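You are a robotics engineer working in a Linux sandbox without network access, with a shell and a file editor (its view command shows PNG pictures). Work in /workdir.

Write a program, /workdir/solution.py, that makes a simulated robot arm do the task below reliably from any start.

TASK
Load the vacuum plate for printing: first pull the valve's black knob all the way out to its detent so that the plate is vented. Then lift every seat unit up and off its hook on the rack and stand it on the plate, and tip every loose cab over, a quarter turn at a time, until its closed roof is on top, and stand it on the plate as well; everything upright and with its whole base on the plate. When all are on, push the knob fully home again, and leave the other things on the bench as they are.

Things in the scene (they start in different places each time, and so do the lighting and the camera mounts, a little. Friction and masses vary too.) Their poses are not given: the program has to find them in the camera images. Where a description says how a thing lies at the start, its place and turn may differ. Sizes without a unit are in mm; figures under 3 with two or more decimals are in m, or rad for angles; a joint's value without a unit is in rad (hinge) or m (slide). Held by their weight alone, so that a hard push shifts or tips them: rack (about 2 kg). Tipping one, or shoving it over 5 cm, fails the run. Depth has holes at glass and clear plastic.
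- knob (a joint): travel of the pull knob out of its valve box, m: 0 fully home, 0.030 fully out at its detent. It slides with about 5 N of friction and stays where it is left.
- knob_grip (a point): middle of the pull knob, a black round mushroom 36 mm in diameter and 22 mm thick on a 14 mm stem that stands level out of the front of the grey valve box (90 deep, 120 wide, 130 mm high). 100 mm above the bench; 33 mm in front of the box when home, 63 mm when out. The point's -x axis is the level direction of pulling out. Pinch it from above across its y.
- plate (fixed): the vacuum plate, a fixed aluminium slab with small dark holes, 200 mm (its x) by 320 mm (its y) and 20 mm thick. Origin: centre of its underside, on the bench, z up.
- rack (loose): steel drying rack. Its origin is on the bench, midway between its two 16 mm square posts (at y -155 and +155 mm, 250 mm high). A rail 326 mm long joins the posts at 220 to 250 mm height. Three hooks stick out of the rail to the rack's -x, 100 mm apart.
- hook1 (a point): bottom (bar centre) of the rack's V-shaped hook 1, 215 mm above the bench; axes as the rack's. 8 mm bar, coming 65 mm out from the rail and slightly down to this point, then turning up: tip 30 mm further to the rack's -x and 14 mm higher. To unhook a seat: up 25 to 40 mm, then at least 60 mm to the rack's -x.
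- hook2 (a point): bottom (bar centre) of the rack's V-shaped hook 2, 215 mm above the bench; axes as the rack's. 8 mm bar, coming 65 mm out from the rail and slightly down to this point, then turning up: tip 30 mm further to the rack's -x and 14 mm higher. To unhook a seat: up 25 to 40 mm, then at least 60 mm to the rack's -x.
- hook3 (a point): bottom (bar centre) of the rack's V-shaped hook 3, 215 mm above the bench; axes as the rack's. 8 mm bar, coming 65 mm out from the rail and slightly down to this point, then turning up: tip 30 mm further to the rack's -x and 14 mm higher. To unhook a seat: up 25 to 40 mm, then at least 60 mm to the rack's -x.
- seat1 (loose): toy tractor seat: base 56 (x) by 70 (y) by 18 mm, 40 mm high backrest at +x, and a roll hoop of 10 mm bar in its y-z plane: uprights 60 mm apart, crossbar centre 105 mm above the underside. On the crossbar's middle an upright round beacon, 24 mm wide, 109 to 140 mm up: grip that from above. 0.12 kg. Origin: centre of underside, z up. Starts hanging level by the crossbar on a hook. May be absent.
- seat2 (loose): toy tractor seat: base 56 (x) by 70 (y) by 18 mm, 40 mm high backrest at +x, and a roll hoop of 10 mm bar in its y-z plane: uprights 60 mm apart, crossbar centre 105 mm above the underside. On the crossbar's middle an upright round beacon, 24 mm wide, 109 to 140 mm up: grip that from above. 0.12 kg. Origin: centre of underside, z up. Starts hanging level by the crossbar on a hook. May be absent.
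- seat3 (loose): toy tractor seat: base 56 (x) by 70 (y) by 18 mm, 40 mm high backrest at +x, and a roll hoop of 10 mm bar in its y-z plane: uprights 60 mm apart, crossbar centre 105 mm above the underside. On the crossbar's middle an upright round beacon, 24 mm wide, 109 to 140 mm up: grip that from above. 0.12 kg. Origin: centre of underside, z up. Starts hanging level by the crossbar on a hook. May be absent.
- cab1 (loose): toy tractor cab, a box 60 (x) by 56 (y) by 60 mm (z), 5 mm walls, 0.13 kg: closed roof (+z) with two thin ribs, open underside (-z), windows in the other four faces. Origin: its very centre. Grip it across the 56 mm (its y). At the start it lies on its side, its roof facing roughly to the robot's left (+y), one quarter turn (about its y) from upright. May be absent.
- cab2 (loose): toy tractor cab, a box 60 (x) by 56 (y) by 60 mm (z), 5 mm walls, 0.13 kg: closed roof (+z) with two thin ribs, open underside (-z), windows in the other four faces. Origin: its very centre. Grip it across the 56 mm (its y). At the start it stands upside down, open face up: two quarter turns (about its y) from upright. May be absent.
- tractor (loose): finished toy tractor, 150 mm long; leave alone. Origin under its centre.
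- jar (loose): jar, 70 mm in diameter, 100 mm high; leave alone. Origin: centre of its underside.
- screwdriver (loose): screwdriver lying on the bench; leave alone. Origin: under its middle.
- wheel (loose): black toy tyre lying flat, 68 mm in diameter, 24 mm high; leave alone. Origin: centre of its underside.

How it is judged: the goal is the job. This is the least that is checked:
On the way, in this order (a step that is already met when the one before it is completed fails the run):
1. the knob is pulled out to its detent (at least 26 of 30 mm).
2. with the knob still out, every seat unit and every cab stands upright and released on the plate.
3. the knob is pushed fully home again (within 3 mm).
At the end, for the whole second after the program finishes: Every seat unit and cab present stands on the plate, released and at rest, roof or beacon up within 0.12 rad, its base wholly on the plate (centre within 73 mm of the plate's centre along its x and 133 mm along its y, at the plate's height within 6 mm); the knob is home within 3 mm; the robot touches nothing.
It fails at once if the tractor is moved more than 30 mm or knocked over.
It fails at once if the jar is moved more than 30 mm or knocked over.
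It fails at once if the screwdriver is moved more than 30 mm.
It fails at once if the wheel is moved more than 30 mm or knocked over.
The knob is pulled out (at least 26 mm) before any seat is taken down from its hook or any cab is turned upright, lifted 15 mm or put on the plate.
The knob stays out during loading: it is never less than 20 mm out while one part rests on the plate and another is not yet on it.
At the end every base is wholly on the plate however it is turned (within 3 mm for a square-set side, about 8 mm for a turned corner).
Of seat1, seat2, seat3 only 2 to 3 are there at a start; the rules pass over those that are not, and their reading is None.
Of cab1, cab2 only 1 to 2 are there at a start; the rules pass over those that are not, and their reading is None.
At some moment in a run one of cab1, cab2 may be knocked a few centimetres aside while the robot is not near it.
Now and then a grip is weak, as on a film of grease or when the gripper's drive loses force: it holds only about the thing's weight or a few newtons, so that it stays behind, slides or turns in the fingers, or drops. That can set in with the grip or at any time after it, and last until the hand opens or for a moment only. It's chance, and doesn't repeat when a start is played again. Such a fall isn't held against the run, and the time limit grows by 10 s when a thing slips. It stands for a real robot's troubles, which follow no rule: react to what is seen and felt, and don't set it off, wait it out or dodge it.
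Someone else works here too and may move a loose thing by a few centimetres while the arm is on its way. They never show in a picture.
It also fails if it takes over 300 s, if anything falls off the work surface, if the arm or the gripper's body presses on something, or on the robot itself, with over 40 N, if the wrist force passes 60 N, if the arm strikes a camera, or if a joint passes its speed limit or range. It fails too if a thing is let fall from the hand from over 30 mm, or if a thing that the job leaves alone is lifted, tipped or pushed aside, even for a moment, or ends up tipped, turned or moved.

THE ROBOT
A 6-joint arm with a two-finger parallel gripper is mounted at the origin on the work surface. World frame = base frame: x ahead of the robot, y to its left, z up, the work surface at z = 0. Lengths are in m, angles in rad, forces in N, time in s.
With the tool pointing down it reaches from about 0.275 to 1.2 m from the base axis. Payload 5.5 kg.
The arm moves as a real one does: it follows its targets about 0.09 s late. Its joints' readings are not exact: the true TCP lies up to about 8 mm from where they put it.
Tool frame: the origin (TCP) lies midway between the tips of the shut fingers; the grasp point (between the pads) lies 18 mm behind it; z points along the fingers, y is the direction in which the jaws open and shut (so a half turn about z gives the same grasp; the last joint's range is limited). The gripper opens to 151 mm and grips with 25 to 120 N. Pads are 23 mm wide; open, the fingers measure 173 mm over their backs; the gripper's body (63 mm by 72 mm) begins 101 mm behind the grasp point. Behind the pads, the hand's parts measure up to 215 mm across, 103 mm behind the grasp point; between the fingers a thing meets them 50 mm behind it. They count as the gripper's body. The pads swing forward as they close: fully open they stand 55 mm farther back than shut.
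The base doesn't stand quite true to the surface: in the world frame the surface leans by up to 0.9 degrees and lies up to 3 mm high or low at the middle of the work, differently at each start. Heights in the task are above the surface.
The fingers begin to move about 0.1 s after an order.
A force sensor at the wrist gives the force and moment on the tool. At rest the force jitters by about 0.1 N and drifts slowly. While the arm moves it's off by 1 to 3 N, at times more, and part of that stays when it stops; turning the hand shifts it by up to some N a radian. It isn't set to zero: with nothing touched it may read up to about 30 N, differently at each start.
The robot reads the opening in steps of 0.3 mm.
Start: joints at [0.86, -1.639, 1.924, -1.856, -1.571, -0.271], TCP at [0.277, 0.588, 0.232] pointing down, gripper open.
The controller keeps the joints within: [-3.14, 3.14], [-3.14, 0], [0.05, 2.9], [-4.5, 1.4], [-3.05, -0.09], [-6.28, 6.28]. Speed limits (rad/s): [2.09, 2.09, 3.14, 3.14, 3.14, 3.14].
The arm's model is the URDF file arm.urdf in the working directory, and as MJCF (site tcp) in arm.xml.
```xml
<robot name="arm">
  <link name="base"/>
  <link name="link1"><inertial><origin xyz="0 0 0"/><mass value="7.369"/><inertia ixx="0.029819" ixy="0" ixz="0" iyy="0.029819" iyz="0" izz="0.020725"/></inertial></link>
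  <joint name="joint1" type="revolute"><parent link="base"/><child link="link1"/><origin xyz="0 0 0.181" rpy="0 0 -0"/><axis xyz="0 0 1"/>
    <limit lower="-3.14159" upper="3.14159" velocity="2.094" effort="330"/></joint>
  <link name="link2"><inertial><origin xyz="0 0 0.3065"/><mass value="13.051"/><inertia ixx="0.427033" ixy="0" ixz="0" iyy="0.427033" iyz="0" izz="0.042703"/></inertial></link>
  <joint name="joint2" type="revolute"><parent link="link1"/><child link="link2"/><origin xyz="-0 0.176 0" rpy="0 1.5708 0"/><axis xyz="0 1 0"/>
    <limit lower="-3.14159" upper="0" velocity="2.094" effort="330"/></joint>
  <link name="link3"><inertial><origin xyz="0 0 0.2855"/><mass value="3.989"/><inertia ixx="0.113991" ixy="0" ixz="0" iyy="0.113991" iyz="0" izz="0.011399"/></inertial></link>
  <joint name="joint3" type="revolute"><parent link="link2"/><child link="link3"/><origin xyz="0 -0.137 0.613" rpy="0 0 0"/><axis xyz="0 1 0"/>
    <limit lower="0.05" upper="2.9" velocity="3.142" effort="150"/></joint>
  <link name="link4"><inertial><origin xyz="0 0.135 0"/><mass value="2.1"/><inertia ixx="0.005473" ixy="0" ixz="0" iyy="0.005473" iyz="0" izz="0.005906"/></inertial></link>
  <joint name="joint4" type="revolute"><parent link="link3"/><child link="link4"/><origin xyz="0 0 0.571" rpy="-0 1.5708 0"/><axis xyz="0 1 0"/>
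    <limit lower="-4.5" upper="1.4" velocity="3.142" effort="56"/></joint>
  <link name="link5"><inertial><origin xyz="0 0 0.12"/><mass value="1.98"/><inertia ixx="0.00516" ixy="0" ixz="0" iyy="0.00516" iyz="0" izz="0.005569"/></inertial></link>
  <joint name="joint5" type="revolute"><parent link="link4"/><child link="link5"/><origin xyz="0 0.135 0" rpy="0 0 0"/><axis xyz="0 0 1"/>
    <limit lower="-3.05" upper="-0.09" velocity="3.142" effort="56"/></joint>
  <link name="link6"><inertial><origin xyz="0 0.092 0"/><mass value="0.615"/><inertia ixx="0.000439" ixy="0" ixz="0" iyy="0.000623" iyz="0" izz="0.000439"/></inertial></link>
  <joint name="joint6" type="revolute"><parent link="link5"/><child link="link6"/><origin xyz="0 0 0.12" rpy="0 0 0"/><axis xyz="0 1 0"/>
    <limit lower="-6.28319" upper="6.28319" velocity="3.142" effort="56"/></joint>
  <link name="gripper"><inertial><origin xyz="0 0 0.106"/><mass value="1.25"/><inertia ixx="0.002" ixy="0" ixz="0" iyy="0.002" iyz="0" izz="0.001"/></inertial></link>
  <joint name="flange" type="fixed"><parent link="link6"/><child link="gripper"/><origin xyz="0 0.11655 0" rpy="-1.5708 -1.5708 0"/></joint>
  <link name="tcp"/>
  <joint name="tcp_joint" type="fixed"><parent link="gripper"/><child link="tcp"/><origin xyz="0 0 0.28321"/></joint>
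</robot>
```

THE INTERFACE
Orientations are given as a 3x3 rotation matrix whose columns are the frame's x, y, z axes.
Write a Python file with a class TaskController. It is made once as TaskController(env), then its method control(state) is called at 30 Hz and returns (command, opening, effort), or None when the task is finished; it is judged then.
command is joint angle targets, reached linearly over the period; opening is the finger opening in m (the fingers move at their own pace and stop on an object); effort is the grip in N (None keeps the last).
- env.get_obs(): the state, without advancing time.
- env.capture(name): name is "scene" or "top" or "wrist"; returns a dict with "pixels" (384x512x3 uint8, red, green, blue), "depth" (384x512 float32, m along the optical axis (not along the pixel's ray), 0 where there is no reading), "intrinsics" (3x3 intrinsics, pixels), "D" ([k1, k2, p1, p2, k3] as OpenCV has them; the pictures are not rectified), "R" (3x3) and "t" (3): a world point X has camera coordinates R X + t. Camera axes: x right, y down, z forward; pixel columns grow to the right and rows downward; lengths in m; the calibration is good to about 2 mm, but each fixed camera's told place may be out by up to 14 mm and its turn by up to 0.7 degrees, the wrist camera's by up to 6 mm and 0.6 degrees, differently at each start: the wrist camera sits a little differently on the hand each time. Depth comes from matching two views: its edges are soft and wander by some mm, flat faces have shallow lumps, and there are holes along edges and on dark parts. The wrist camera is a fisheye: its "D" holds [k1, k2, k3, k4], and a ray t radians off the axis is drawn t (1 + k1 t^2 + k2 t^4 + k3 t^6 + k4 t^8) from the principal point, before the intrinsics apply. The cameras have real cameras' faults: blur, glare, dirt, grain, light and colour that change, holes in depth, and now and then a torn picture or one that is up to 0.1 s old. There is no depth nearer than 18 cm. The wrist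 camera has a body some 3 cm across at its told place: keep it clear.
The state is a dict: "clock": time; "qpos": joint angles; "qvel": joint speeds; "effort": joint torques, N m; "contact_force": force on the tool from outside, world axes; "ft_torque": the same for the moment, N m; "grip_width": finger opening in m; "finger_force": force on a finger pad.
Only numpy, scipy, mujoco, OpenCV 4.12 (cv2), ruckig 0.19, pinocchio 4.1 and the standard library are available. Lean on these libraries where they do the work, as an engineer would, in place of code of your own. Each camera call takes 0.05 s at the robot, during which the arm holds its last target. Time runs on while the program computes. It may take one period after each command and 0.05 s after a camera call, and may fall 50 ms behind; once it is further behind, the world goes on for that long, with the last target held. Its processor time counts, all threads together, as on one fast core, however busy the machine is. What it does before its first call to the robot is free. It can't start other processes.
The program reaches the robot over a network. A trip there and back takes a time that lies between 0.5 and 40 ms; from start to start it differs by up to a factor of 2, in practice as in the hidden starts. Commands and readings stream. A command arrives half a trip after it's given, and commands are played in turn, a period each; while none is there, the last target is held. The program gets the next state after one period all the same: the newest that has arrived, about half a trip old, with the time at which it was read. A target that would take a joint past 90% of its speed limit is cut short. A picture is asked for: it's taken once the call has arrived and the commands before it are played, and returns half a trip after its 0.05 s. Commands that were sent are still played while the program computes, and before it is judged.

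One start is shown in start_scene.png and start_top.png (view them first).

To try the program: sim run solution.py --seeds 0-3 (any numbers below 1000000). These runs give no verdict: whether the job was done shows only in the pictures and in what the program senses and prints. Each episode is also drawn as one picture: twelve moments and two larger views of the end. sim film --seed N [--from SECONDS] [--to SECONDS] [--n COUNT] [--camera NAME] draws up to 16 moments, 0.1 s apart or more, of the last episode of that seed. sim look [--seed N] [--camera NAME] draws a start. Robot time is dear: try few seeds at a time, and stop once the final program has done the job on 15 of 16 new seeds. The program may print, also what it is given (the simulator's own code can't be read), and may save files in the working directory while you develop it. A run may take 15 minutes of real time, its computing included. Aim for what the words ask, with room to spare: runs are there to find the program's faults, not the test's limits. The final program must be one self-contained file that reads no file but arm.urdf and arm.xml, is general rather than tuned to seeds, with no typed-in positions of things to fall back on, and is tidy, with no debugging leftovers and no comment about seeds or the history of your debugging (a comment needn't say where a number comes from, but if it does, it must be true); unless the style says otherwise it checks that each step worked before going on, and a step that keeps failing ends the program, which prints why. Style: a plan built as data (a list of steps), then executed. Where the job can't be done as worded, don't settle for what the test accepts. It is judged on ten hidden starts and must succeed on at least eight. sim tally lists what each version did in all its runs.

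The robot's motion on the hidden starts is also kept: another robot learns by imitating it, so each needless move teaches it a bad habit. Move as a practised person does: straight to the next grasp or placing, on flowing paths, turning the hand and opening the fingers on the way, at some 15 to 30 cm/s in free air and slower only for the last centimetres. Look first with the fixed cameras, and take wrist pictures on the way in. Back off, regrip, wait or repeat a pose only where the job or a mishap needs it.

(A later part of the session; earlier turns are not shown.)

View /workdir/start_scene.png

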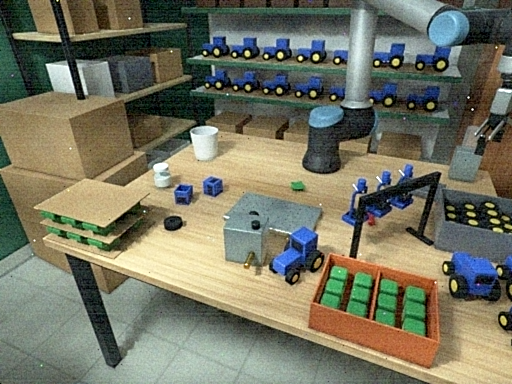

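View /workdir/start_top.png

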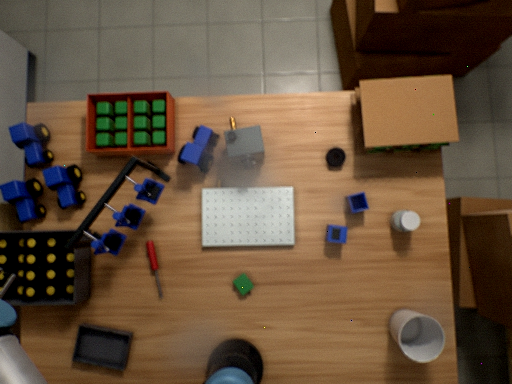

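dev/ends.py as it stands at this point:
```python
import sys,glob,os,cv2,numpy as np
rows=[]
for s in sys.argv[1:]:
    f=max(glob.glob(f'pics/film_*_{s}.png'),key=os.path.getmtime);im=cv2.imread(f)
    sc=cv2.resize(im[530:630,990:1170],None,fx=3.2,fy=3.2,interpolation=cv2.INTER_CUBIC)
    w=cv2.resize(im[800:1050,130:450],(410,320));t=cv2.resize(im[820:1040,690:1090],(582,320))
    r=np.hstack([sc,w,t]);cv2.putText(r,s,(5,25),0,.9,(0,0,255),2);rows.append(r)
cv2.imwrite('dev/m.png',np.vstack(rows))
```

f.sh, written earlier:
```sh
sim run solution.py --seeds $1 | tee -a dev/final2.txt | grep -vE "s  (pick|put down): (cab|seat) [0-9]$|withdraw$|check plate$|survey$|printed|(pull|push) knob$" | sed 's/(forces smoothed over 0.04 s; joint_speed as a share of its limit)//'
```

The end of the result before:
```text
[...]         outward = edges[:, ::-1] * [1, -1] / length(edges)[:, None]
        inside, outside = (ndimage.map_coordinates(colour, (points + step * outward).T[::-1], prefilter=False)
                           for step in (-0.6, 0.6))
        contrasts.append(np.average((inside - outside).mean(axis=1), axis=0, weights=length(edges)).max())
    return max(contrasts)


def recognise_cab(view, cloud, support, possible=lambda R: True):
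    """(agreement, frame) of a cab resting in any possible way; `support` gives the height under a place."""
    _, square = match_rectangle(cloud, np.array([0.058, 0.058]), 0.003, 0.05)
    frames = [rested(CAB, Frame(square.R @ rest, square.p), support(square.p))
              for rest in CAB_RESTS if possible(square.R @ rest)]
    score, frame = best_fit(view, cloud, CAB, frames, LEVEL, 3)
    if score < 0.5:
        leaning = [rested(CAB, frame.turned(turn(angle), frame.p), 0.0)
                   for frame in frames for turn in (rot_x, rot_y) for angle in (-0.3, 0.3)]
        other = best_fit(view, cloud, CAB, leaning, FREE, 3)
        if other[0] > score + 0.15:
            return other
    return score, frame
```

```bash
cd /workdir; sh dev/f.sh 306; sh dev/f.sh 400-403; python3 dev/ends.py 306 400 401 402 403
```

```bash
cd /workdir; sed -n 520,1050p solution.py
```

```text
seed 306: ran (47.27 s, 0.1 s of it while the program computed)
  peaks : {'wrist_N': 22.62, 'joint_speed': 0.63}; upsets: ['cab2 was moved 31 mm at 6.3 s']
       0.0 s  found cab 1 (2 turns), seat 1 (0 turns), seat 2 (0 turns), seat 3 (0 turns)
       7.2 s  knob moved 30.2 mm, end stop felt, seen 29.7 mm out
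      43.3 s  knob moved 30.2 mm, end stop felt, seen -0.0 mm out
      45.8 s  done
seed 306 drawn, picture: /workdir/pics/film_118_306.png
1 run
seed 400: ran (42.28 s)
  peaks : {'wrist_N': 18.19, 'joint_speed': 0.68}; upsets: ['cab1 knocked at 31.0 s']
       0.0 s  found cab 1 (1 turns), seat 1 (0 turns), seat 2 (0 turns), seat 3 (0 turns)
       6.9 s  knob moved 29.8 mm, end stop felt, seen 29.4 mm out
      38.5 s  knob moved 30.3 mm, end stop felt, seen 0.1 mm out
      40.8 s  done
seed 401: ran (37.66 s)
  peaks : {'wrist_N': 20.63, 'joint_speed': 0.68}; upsets: ['cab1 was moved 19 mm at 8.1 s']
       0.0 s  found cab 1 (1 turns), seat 1 (0 turns), seat 2 (0 turns)
       6.9 s  knob moved 28.6 mm, end stop felt, seen 27.9 mm out
      33.6 s  knob moved 30.2 mm, end stop felt, seen 0.1 mm out
      36.2 s  done
seed 402: ran (36.6 s, 0.05 s of it while the program computed)
  peaks : {'wrist_N': 19.13, 'joint_speed': 0.77}; upsets: ['cab1 was moved 20 mm at 4.7 s']
       0.0 s  found cab 1 (1 turns), seat 1 (0 turns), seat 2 (0 turns)
       6.7 s  knob moved 29.1 mm, end stop felt, seen 28.9 mm out
      32.7 s  knob moved 30.4 mm, end stop felt, seen 0.3 mm out
      35.2 s  done
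seed 403: ran (48.48 s, 0.07 s of it while the program computed)
  peaks : {'wrist_N': 25.96, 'joint_speed': 0.8}; upsets: ['cab1 was moved 28 mm at 4.2 s', 'cab1 knocked at 15.7 s']
       0.0 s  found cab 1 (1 turns), cab 2 (2 turns), seat 1 (0 turns), seat 2 (0 turns)
       7.2 s  knob moved 30.1 mm, end stop felt, seen 29.6 mm out
      45.3 s  knob moved 30.2 mm, end stop felt, seen -0.3 mm out
      47.0 s  done
seed 400 drawn, picture: /workdir/pics/film_122_400.png
seed 401 drawn, picture: /workdir/pics/film_122_401.png
seed 402 drawn, picture: /workdir/pics/film_122_402.png
seed 403 drawn, picture: /workdir/pics/film_122_403.png
4 run
```

```text
    return score, frame


def recognise_seat(view, cloud, support):
    """(agreement, frame) of a seat that stands, lies or leans somewhere."""
    centre = np.append(np.percentile(cloud[:, :2], [2, 98], axis=0).mean(axis=0), 0)

    def fit(rests):
        frames = []
        for rest, yaw in itertools.product(rests, np.arange(0, 2 * np.pi, np.pi / 10)):
            R = rot_z(yaw) @ rest
            corners = SEAT.outline @ R.T
            frame = Frame(R, centre - (corners.min(axis=0) + corners.max(axis=0)) / 2)
            frames.append(rested(SEAT, frame, support(centre)))
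        return best_fit(view, cloud, SEAT, frames, FREE, 3)

    best = fit(SEAT_RESTS[:1] if np.percentile(cloud[:, 2], 97) > 0.11 else SEAT_RESTS[1:])
    return best if best[0] > 0.6 else max(best, fit(SEAT_LEANS), key=lambda found: found[0])


def find_beacons(cloud):
    """The tops of the beacons of hanging seats."""
    high = (cloud[:, 2] > RAIL_TOP + 0.006) | ((cloud[:, 2] > RAIL_TOP - 0.008) & (cloud[:, 3] > BLUE))
    patches = clusters(cloud[high & (cloud[:, 2] < RAIL_TOP + 0.03)], 15)
    return [np.median(patch[:, :3], axis=0) for patch in patches
            if 0.012 < np.ptp(patch[:, :2], axis=0).max() < 0.045]


def recognise_hanging(view, beacon, yaw):
    """(agreement, frame) of the seat that hangs under this beacon, at about this yaw."""
    cloud = view.around(beacon, 0.046)
    frames = [Frame.level(*beacon[:2], yaw + turn, beacon[2] - SEAT_HEIGHT)
              for turn in np.arange(-0.6, 0.61, 0.15)]
    return best_fit(view, cloud[cloud[:, 2] > 0.11], SEAT, frames, UPRIGHT)


def find_rack(view):
    """The rack's frame from its rail, with its -x towards the seats, or None."""
    high = view.at_height(RAIL_TOP - 0.002, 0.01)
    rail = max(clusters(high[high[:, 3] < 2 * BLUE], 100, cell=0.012), key=len, default=None)
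    if rail is None:
        return None
    on_line = rail
    for _ in range(2):
        dx, dy, x, y = cv2.fitLine(on_line[:, :2], cv2.DIST_L1, 0, 0.001, 0.001).ravel()
        frame = Frame.level(x, y, heading([dy, -dx]))
        local = frame.into(high[:, :3])
        on_line = high[(np.abs(local[:, 0]) < 0.015) & (np.abs(local[:, 1]) < RAIL_LENGTH)]
    ends = np.percentile(frame.into(on_line[:, :3])[:, 1], [0.5, 99.5])
    if abs(np.ptp(ends) - RAIL_LENGTH) > 0.02:
        return None
    frame = frame.moved(frame.R[:, 1] * ends.mean())
    beside = frame.into(view.at_height(0.19, 0.045)[:, :3])
    beside = beside[(np.abs(beside[:, 1]) < 0.13) & (np.abs(np.abs(beside[:, 0]) - 0.065) < 0.03)]
    if len(beside) < 30:
        return None
    return frame if np.median(beside[:, 0]) < 0 else frame.turned(rot_z(np.pi), frame.p)


# ---------------------------------------------------------------- the hand among the things

def hand_frame(pose):
    """The tool's axes at the grasp point."""
    return Frame(rot_z(pose[3]) @ rot_y(pose[4]) * [1, -1, -1], pose[:3])


def hand_spheres(opening):
    """The hand as rows (x, y, z, radius) about the grasp point."""
    y, z = opening / 2, -pad_swing(opening)
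    rows = [(0, 0, -0.135 - 0.045 * k, 0.046) for k in range(4)]
    rows += [(0.05, -0.011, -0.21, 0.03), (0.0915, -0.022, -0.205, 0.028)]
    rows += [(0, 0, -0.32, 0.06), (0, 0, -WRIST_BEHIND_GRASP, 0.1)]
    for side, x in itertools.product((-1, 1), (-1, 1)):
        rows += [(x * 0.006, side * (y + 0.0055), z + k, 0.0065) for k in (0.012, 0.0, -0.012)]
        rows += [(x * 0.006, side * (y + 0.012), z - 0.028, 0.009)]
        knuckle, root = np.array([y + 0.022, z - 0.052]), np.array([0.022, -0.13])
        rows += [(x * 0.009, side * across, back, 0.013) for across, back in np.linspace(knuckle, root, 5)]
    return np.array(rows)


def as_spheres(points):
    return np.column_stack([points, np.zeros(len(points))])


def set_at(poses, points):
    """Points given about the grasp point, carried to each of the hand poses."""
    poses = np.atleast_2d(poses)
    angles = np.column_stack([poses[:, 3], poses[:, 4], np.full(len(poses), np.pi)])
    return points @ Rotation.from_euler("ZYX", angles).as_matrix().transpose(0, 2, 1) + poses[:, None, :3]


def wrist_of(poses):
    """For each hand pose: the wrist's centre, the first joint's angle, the fifth joint's
    axis, and the room that is left to the edge of the arm's comfortable reach."""
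    grasp, centre = set_at(poses, np.array([[0, 0, 0], [0, 0, -WRIST_BEHIND_GRASP]])).transpose(1, 0, 2)
    radius = length(centre[:, :2])
    swing = heading(centre.T) - np.arcsin(np.minimum(ARM_OFFSET / radius, 1))
    across = np.column_stack([-np.sin(swing), np.cos(swing), np.zeros(len(swing))])
    axis = np.cross(across, grasp - centre)
    axis /= length(axis)[:, None]
    forearm_end = centre + WRIST_LINK * axis - ARM_OFFSET * across - SHOULDER_HEIGHT * UP
    room = np.min([radius - 0.26, length(forearm_end) - 0.2, 1.1 - length(forearm_end)], axis=0)
    return centre, swing, axis, room


def shifted(pose, shift):
    return pose + np.append(shift, [0, 0])


def nearest_yaw(yaw, present):
    yaw = present + wrap(yaw - present)
    return yaw - np.sign(yaw) * 2 * np.pi if abs(yaw) > MAX_YAW else yaw


class Scene:
    """What is on the bench, as far as it has been seen."""

    def __init__(self, view):
        self.plate = find_slab(view.at_height(PLATE_TOP, 0.008), PLATE_SIZE)
        self.valve = find_valve(view)
        self.rack = find_rack(view)
        for name in ("plate", "valve", "rack"):
            if getattr(self, name) is None:
                raise Mishap(f"the {name} is not to be seen")
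        self.knob_travel = 0.0
        self.parts = self._find_cabs(view) + self._find_seats(view)
        self.rack_points = thinned(RACK.skin, 2500)
        self.clutter = cKDTree(self._clutter(view))
        self.strangers = np.empty((0, 3))

    def _find_cabs(self, view):
        """Cabs are low, free-standing and blue, though glare may leave little of their colour."""
        cloud = self.raised(view.cloud[(view.cloud[:, 3] > BLUE / 4) & (view.cloud[:, 0] > 0.2)])
        cloud = cloud[VALVE.distance(self.valve.into(cloud[:, :3])) > 0.012]
        tall = cloud[(cloud[:, 2] > 0.08) & (cloud[:, 3] > BLUE)]
        cabs = []
        for patch in clusters(cloud[(cloud[:, 2] > 0.015) & (cloud[:, 2] < 0.08)], 50):
            centre = np.percentile(patch[:, :3], [2, 98], axis=0).mean(axis=0)
            apart = np.sum(length(tall[:, :2] - centre[:2]) < 0.08) < 10
            height, paint = np.percentile(patch[:, 2:4], 90, axis=0)
            if apart and 0.045 < np.ptp(patch[:, :2], axis=0).max() < 0.11 and height > 0.03:
                score, frame = recognise_cab(view, self.raised(view.around(centre, 0.052)), self.support, as_at_start)
                if score > (0.35 if paint > 2 * BLUE else 0.46):
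                    if frame.R[2, 2] < -0.5:
                        crosswise = frame.turned(rot_z(QUARTER), frame.p)
                        frame = max(frame, crosswise, key=lambda option: outline_contrast(view, option))
                    cabs.append(Part(f"cab {len(cabs) + 1}", CAB, frame))
        if not cabs:
            raise Mishap("no cab is to be seen")
        return cabs

    def _find_seats(self, view):
        seats = []
        for place in self.rack.out(HANGING_PLACES):
            heights = view.around(place, 0.04)[:, 2]
            if np.sum(np.abs(heights - place[2] - 0.025) < 0.02) > 50:
                _, frame = recognise_hanging(view, place + UP * SEAT_HEIGHT, heading(self.rack.R[:, 0]))
                seats.append(Part(f"seat {len(seats) + 1}", SEAT, Frame(frame.R, place)))
        return seats

    def _clutter(self, view):
        """Points on all that is neither a part nor the rack, with walls down to the bench."""
        cloud = self.raised(view.cloud)
        cloud = cloud[(cloud[:, 4] > 0) & (cloud[:, 2] > 0.009) & (cloud[:, 2] < 0.2)]
        points = cloud[(length(cloud[:, :2]) < 1.1) & (cloud[:, 0] > 0), :3]
        depth_lumps = (self.plate_margin(points) > -0.004) & (points[:, 2] < 2.5 * PLATE_TOP)
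        points = points[~depth_lumps]
        points = points[~self.near_known(points, None, 0.02) | (VALVE.distance(self.valve.into(points)) < 0.005)]
        cell = 0.008
        _, origin, cells = raster(points, cell, 2 * cell, 1)
        top, count = np.zeros(cells.max(axis=0) + 3), np.zeros(cells.max(axis=0) + 3)
        np.maximum.at(top, tuple(cells.T), points[:, 2])
        np.add.at(count, tuple(cells.T), 1)
        top[ndimage.uniform_filter(count, 3) < 0.8] = 0
        foot = ndimage.minimum_filter(top, 3)
        layers = []
        for drop in np.arange(0, 0.2, 0.012):
            wall = (top > 0) & (top - drop >= foot)
            layers.append(np.column_stack([origin + cell * np.argwhere(wall), top[wall] - drop]))
        return np.vstack(layers)

    @property
    def knob(self):
        return self.valve @ Frame(rot_y(QUARTER), KNOB_HOME - [self.knob_travel, 0, 0])

    def plate_margin(self, points):
        return plate_margin(self.plate, points)

    def knob_grasp(self, travel):
        """The hand's pose for pinching the knob when it is this far out."""
        point = self.valve.out(KNOB_HOME - [travel, 0, pad_swing(KNOB_WIDTH)])
        return np.append(point, [heading(self.valve.R[:, 0]), 0.0])

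    def room_at_knob(self, points):
        """How far each set of points stays from the hand when it comes down on the pulled knob."""
        hand = hand_spheres(KNOB_OPENING)
        centres = hand_frame(self.knob_grasp(KNOB_TRAVEL)).out(hand[:, :3])
        offsets = points[..., None, :] - centres
        offsets[..., 2] = np.minimum(offsets[..., 2], 0)
        return np.min(length(offsets) - hand[:, 3], axis=(-2, -1))

    def support(self, points):
        return np.where(self.plate_margin(points) > 0, PLATE_TOP, 0.0)

    def loaded(self, part):
        """Whether the part stands upright, its whole base on the plate and clear of the knob."""
        points = part.frame.out(part.shape.outline)
        known = not part.lost and not (part.doubtful and part.shape is CAB)
        return (known and part.frame.R[2, 2] > np.cos(0.15)
                and abs(points[:, 2].min() - PLATE_TOP) < 0.008 and self.plate_margin(points).min() > 0.005
                and self.room_at_knob(points) > 0)

    def raised(self, cloud):
        """The points that belong to neither the bench nor the plate."""
        floor = np.where(self.plate_margin(cloud[:, :3]) > -0.008, PLATE_TOP, 0.0)
        return cloud[(cloud[:, 2] > floor + 0.007) | (cloud[:, 3] > 2 * BLUE)]

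    def near_known(self, points, but, reach):
        """Which points lie on the rack, on the knob or on a part other than `but`."""
        near = np.zeros(len(points), bool)
        known = [(part.shape, part.frame) for part in self.parts if part is not but and not part.lost]
        for shape, frame in known + [(RACK, self.rack), (KNOB, self.knob)]:
            local = frame.into(points)
            close = np.all((local > shape.skin.min(axis=0) - reach) & (local < shape.skin.max(axis=0) + reach), axis=1)
            near[close] |= shape.distance(local[close]) < reach
        return near

    def unexplained(self, cloud, but):
        """The points that nothing known accounts for, leaving the part `but` aside."""
        cloud = self.raised(cloud)
        cloud = cloud[~self.near_known(cloud[:, :3], but, 0.009)]
        return cloud[np.isinf(self.clutter.query(cloud[:, :3], distance_upper_bound=0.009)[0])]

    def locate(self, view, part, radius, trust=0.0):
        """The frame of a part that rests within the radius of where it was, or None.

        Its former way of resting is kept unless another fits better by more than `trust`.
        """
        cloud = self.raised(view.around(part.middle, radius))
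        cloud = cloud[(cloud[:, 2] < PLATE_TOP + (0.085 if part.shape is CAB else 0.155)) & (cloud[:, 3] > RED)]
        cloud = self.unexplained(thinned(cloud, int(3000 * (radius / 0.12) ** 1.5)), part)
        patches = [patch for patch in clusters(cloud, 60, cell=0.005)
                   if np.ptp(patch[:, :2], axis=0).max() > 0.04 and np.percentile(patch[:, 3], 85) > BLUE / 2
                   and np.median(self.clutter.query(thinned(patch, 30)[:, :3])[0]) > 0.016]
        patches.sort(key=lambda patch: (0.05 + length(patch[:, :2].mean(axis=0) - part.middle[:2])) / len(patch))
        recognise = recognise_cab if part.shape is CAB else recognise_seat
        for patch in patches[:2]:
            score, frame = recognise(view, patch, self.support)
            if trust:
                shift = (frame.out(part.shape.middle) - part.middle) * [1, 1, 0]
                starts = [part.frame.turned(rot_z(turn), part.middle).moved(k * shift)
                          for turn in (0, -0.5, 0.5) for k in (0, 1)]
                kept = best_fit(view, patch, part.shape, starts, LEVEL)
                if kept[0] > score - trust:
                    score, frame = kept
            if score > 0.4 and view.bears_out(patch, part.shape, frame):
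                return frame
        return None

    def confirm(self, view, part, freedoms=LEVEL, least=0.45):
        """The part's frame, adjusted, if the view shows it resting about as it is thought to."""
        cloud = thinned(self.raised(view.around(part.middle, 0.052 if part.shape is CAB else 0.11)), 2500)
        near = part.shape.distance(part.frame.into(cloud[:, :3])) < 0.022
        cloud = self.unexplained(cloud[near & (cloud[:, 3] > RED)], part)
        if len(cloud) < 60:
            return None
        score, frame = best_fit(view, cloud, part.shape, [part.frame], freedoms)
        close = length(frame.p - part.frame.p) < 0.012
        return frame if score > least and close and view.bears_out(cloud, part.shape, frame) else None

    def review(self, view, part, trust):
        """Follow a resting part if the view shows it to have moved; say whether the view settles the matter.

        A view in which the part is half hidden can bear out its place, but not change it.
        """
        unhidden, seen_through = view.sees(part.frame.out(CORES[part.shape]))
        gone = seen_through > 0.3
        if not gone and unhidden > (0.35 if part.shape is CAB else 0.85) and self.confirm(view, part) is not None:
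            return True
        if not gone and unhidden <= 0.85:
            return False
        frame = self.locate(view, part, 0.14, trust)
        if frame is None:
            part.lost = gone and self.loaded(part)
            return part.lost
        if length(frame.p - part.frame.p) > 0.012:
            part.frame = frame
        return True

    def locate_hanging(self, view, part):
        """The frame of a seat on its hook, or None; the rack is followed if it has been moved."""
        rail = self.rack.R[:, 0]
        beacons = find_beacons(view.around(part.frame.p, 0.09))
        for beacon in sorted(beacons, key=lambda top: length(top[:2] - part.frame.p[:2]))[:2]:
            score, frame = recognise_hanging(view, beacon, heading(rail))
            if score < 0.45 or length(frame.p[:2] - part.frame.p[:2]) > 0.07:
                continue
            cloud = view.around(frame.p, 0.25)
            cloud = cloud[(cloud[:, 2] > 0.2) & (cloud[:, 2] < 0.26) & (cloud[:, 4] > 0)]
            rack = self.rack.moved((frame.p - part.frame.p) * [1, 1, 0])
            cloud = cloud[np.abs(rack.into(cloud[:, :3])[:, 0]) < 0.035]
            if len(cloud) > 100:
                rack = settle(view, cloud, RACK, rack, LEVEL)
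            for seat in self.parts:
                if seat.hanging:
                    seat.frame = rack @ self.rack.inverse() @ seat.frame
            self.rack = rack
            return frame
        return None

    def note_strangers(self, view, centre):
        """Keep as obstacles what this view shows to have come near since the survey."""
        cloud = view.around(centre, 0.22)
        cloud = self.unexplained(thinned(cloud[(cloud[:, 4] > 0) & (cloud[:, 2] > 0.015)], 2500), None)
        self.strangers = np.vstack([np.empty((0, 3))] + [patch[:, :3] for patch in clusters(cloud, 60)])

    def surroundings(self, but=None):
        """A function that gives the clearance of spheres at each of some hand poses."""
        points = [self.strangers, self.knob.out(KNOB.skin)]
        points += [part.frame.out(part.shape.skin[::2]) for part in self.parts if part is not but and not part.lost]
        others = cKDTree(np.vstack(points), balanced_tree=False)
        rack = cKDTree(self.rack.out(self.rack_points), balanced_tree=False)

        def clearance(poses, spheres, floor=True):
            centres = set_at(poses, spheres[:, :3])
            gaps = [tree.query(centres, distance_upper_bound=0.14)[0] - doubt
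                    for tree, doubt in ((self.clutter, 0.0), (others, 0.0), (rack, 0.006))]
            outside = np.maximum(-self.plate_margin(centres), 0)
            ground = np.minimum(centres[..., 2], np.hypot(outside, np.maximum(centres[..., 2] - PLATE_TOP, 0)))
            gap = np.min(gaps + [ground + (0 if floor else 0.01)], axis=0) - spheres[:, 3]
            return np.minimum(gap.min(axis=1), wrist_of(poses)[3])

        return clearance


def find_valve(view):
    """The valve box's frame, with its -x out along the knob, or None."""
    top = view.at_height(VALVE_TOP + 0.004, 0.013)
    frame = find_slab(top[(top[:, 3] < 2 * BLUE) & (top[:, 0] > 0.2)], VALVE_SIZE)
    if frame is None:
        return None
    local = frame.into(view.around(frame.p, 0.12)[:, :3])
    sides = [np.sum(np.all(np.abs(local - KNOB_HOME * [side, 1, 1] - [side * 0.008, 0, 0.008])
                           < [0.02, 0.02, 0.016], axis=1)) for side in (1, -1)]
    forward = sides[0] > sides[1] if abs(sides[0] - sides[1]) > 20 else frame.R[:, 0] @ frame.p > 0
    return frame if forward else frame.turned(rot_z(np.pi), frame.p)


def find_knob(view, valve):
    """The middle of the knob in the valve box's frame, or None if it has too little depth."""
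    cloud = view.around(valve.out(KNOB_HOME), 0.07)
    local = valve.into(cloud[:, :3])
    off_axis = length(local[:, 1:] - KNOB_HOME[1:])
    head = (off_axis > 0.011) & (off_axis < 0.022) & (local[:, 2] > 0.1) & (local[:, 0] < -0.058) & (cloud[:, 4] > 0)
    if head.sum() < 60:
        return None
    back_face = np.percentile(local[head, 0], 96)
    start = valve @ Frame(rot_y(QUARTER), np.array([back_face - KNOB.halves[0, 2], 0, KNOB_HOME[2]]))
    score, frame = best_fit(view, cloud[head], KNOB, [start], np.array([[*valve.R[:, 1], 0, 0, 0]]))
    return valve.into(frame.p) if score > 0.6 else None


def slipped_frames(shape, frame, hand, cloud):
    """Where a held part may have got to by turning and sliding between the pads."""
    reach = np.pi if shape is CAB else 0.9
    for angle in np.arange(-reach, reach, np.pi / 12):
        turned = frame.turned(cv2.Rodrigues(hand.R[:, 1] * angle)[0], hand.p)
        if shape is SEAT:
            yield from (turned.moved(-slide * turned.R[:, 2]) for slide in (0, 0.01, 0.02))
            continue
        low, high = np.percentile(turned.into(cloud[:, :3]), [2, 98], axis=0)
        in_plane = np.abs(hand.R[:, 1] @ turned.R) < 0.5
        for shift in set(itertools.product(*zip((low + 0.03) * in_plane, (high - 0.03) * in_plane))):
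            yield turned.moved(turned.R @ shift)


# ---------------------------------------------------------------- grasps and places

Grasp = namedtuple("Grasp", "pose width opening enter")    # enter: from the pose back to where the hand comes in

ROOMY = 0.012      # clearance that is looked for
TIGHT = 0.002      # least clearance that is accepted
JAW_ROOM = 0.024   # how much wider than a thing the fingers open
PART_SPACING = 0.074    # least distance between the middles of parts on the plate
STANDOFF = {CAB: 0.095, SEAT: 0.08}    # how far off a grasp the wrist picture is taken


def first_clear(options, clearance_of):
    """Of (cost, option) pairs, the option that is best once crowding is counted, or None."""
    best, least = None, np.inf
    for cost, option in sorted(options, key=lambda pair: pair[0])[:250]:
        if cost >= least:
            break
        clearance = clearance_of(option)
        cost += 300 * max(ROOMY - clearance, 0)
        if clearance > TIGHT and cost < least:
            best, least = option, cost
    return best


def righting_turn(frame, yaw):
    """The change of pitch, for a hand at this yaw, that brings the frame's z upright."""
    x, _, z = rot_z(-yaw) @ frame.R[:, 2]
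    return wrap(-np.arctan2(x, z) - QUARTER) + QUARTER


def holds(part):
    """(jaws' axis, width, cost, whether the part can be stood up by it) for each hold on the part."""
    x, y, z = part.frame.R.T
    if part.shape is CAB:
        return [(y, 0.056, 0, True), (x, 0.060, 2.5, True)]
    if part.turns == 0:
        spins = [0] if part.hanging else np.arange(4) * np.pi / 4
        return [(rot_z(spin) @ y, BEACON_WIDTH, 0.5 * (spin > 0), True) for spin in spins]
    return [(np.cross(z, UP), BEACON_WIDTH, 0, True), (y, 0.070, -2, False), (x, 0.056, -2, False)]


def hand_tilts(turn, stands):
    """(pitch, cost) of the hand for a part that needs this turn; to tip it, the hand leans half of it back."""
    if abs(turn) < 0.4:
        return [(pitch, 3 * abs(pitch)) for pitch in (0, 0.2, -0.2, 0.45, -0.45, 0.75, -0.75)]
    tipping = [(lean - turn / 2, 3 * abs(lean) + 1.5 * (turn < 0)) for lean in (0, 0.1, -0.1, 0.2, -0.2, -0.3, -0.39)]
    tipping = [(pitch, cost) for pitch, cost in tipping if stands
               and all(PITCH_RANGE[0] + 0.02 < end < PITCH_RANGE[1] - 0.02 for end in (pitch, pitch + turn))]
    return tipping + [(pitch, 8 + abs(pitch)) for pitch in (0, 0.3, -0.3)]    # only to move it into the open


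def grasp_options(part, present):
    """(cost, grasp) for each way to take the part."""
    frame = part.frame
    for (axis, width, penalty, stands), side in itertools.product(holds(part), (1, -1)):
        if abs(axis[2]) > 0.6:
            continue
        yaw = nearest_yaw(heading(side * axis) - QUARTER, present[3])
        turn = righting_turn(frame, yaw)
        turn -= QUARTER * (turn > 1.4 * QUARTER)
        for (pitch, cost), room in itertools.product(hand_tilts(turn, stands), (JAW_ROOM, 0.6 * JAW_ROOM)):
            ahead = hand_frame(np.array([0, 0, 0, yaw, pitch])).R[:, 2]
            if part.shape is CAB:
                pads = frame.p - 0.003 * ahead
            else:
                square_on = np.clip(-ahead @ frame.R[:, 2], 0, 1)
                pads = frame.out(BEACON_GRIP + 0.005 * square_on * UP if stands else 0.01 * UP)
                pads[2] = max(pads[2], 0.028)
            pose = np.append(pads + pad_swing(width) * ahead, [yaw, pitch])
            cost += penalty + 0.6 * abs(yaw - present[3]) + 0.2 * max(abs(yaw) - 2.5, 0) + 0.5 * (room < JAW_ROOM)
            cost += 5 * sum(length((pose - other) * [10, 10, 10, 1, 1]) < 0.3 for other in part.blocked)
            yield cost, Grasp(pose, width, width + room, -STANDOFF[part.shape] * ahead)


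def way_in(shape, pose):
    """Poses that the hand passes as it comes down to this one, the last stretch along its fingers.

    A seat is too long to be drawn out from under anything, so the way straight up counts as well.
    """
    back = -hand_frame(pose).R[:, 2] * STANDOFF[shape]
    stations = [(0, 0), (0.3, 0), (0.65, 0), (1, 0), (1, 0.06), (1, 0.12)]
    stations += [(0, height) for height in (0.06, 0.11, 0.15, 0.18, 0.21)] if shape is SEAT else []
    return [shifted(pose, share * back + height * UP) for share, height in stations]


def choose_grasp(scene, part, present):
    clearance = scene.surroundings(but=part)

    def clearance_of(grasp):
        return clearance(way_in(part.shape, grasp.pose), hand_spheres(grasp.opening), floor=False).min()

    return first_clear(grasp_options(part, present), clearance_of)


def release_opening(grasp, final):
    """Just off the part among its neighbours on the plate; wide if the hand is to swing round it."""
    return grasp.width + 0.015 if final and grasp.width > BEACON_WIDTH else grasp.opening


def setting_pitch(part, pose):
    """The pitch at which the held part is to be set down, and whether it is upright then."""
    turn = righting_turn(part.frame, pose[3])
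    for quarters in (0, 1, -1, 2):
        pitch = pose[4] + turn - quarters * QUARTER
        if PITCH_RANGE[0] < pitch < PITCH_RANGE[1]:
            return pitch, quarters == 0
    return pose[4], False


def apart_from(sites, site):
    """The sites, in the plate's x and y, that leave room for a part at this one."""
    return sites[np.abs(sites - site).max(axis=1) > PART_SPACING]


def capacity(sites):
    """How many parts fit on these sites, filling them in order."""
    return 1 + capacity(apart_from(sites, sites[0])) if len(sites) else 0


def plate_spots(scene, part):
    """(cost, point) for places on the plate: three rows, with the cabs farthest from the rack.

    A place costs more if it leaves too little room for the parts that are still to come.
    """
    plate = scene.plate
    if plate.into(scene.rack.p)[1] < 0:
        plate = plate.turned(rot_z(np.pi), plate.p)
    tips = plate.into(scene.rack.out(HOOK_TIPS))[:, :2]

    def point(site):
        return plate.out(np.append(site, PLATE_TOP))

    sites = np.array([(x, y) for y in np.linspace(-0.11, 0.11, 23) for x in (-0.05, 0.05, -0.025, 0.025, 0)])
    under_hooks = length(sites[:, None] - tips).min(axis=1) < 0.065
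    hoops = np.array([point(site) for site in sites])[:, None] + np.outer([0.06, 0.1, 0.14], UP)
    vacant = sites[~under_hooks & (scene.room_at_knob(hoops) > 0.04)]

    near = max(np.min(sites[under_hooks, 1] - 0.01, initial=0.095), 0.055)
    far = max(near - 0.175, -0.105)
    pair = np.array([0.045, -0.045]) * np.sign(plate.into(scene.valve.p)[0])    # the valve's side first
    others = [other for other in scene.parts if other is not part]
    waiting = [other for other in others if not scene.loaded(other)]
    middle = [(x, (far + near) / 2) for x in ([0] if len(scene.parts) < 4 else pair)]
    if part.shape is SEAT:
        slots = middle + [(x, near) for x in ([0] if len(scene.parts) < 5 else pair)]
    elif any(other.shape is CAB for other in waiting):
        slots = middle
    else:
        slots = [(0, far)] + middle
    grid = [(x, y) for y in (far, (far + near) / 2, near) for x in pair]
    spots = [(0.3 * rank, slot) for rank, slot in enumerate(slots)]
    spots += [(1.9 + 0.05 * rank, slot) for rank, slot in enumerate(grid)]
    spots += [(2.2 + 8 * length(grid - site).min(), site) for site in sites]

    for other in others:
```

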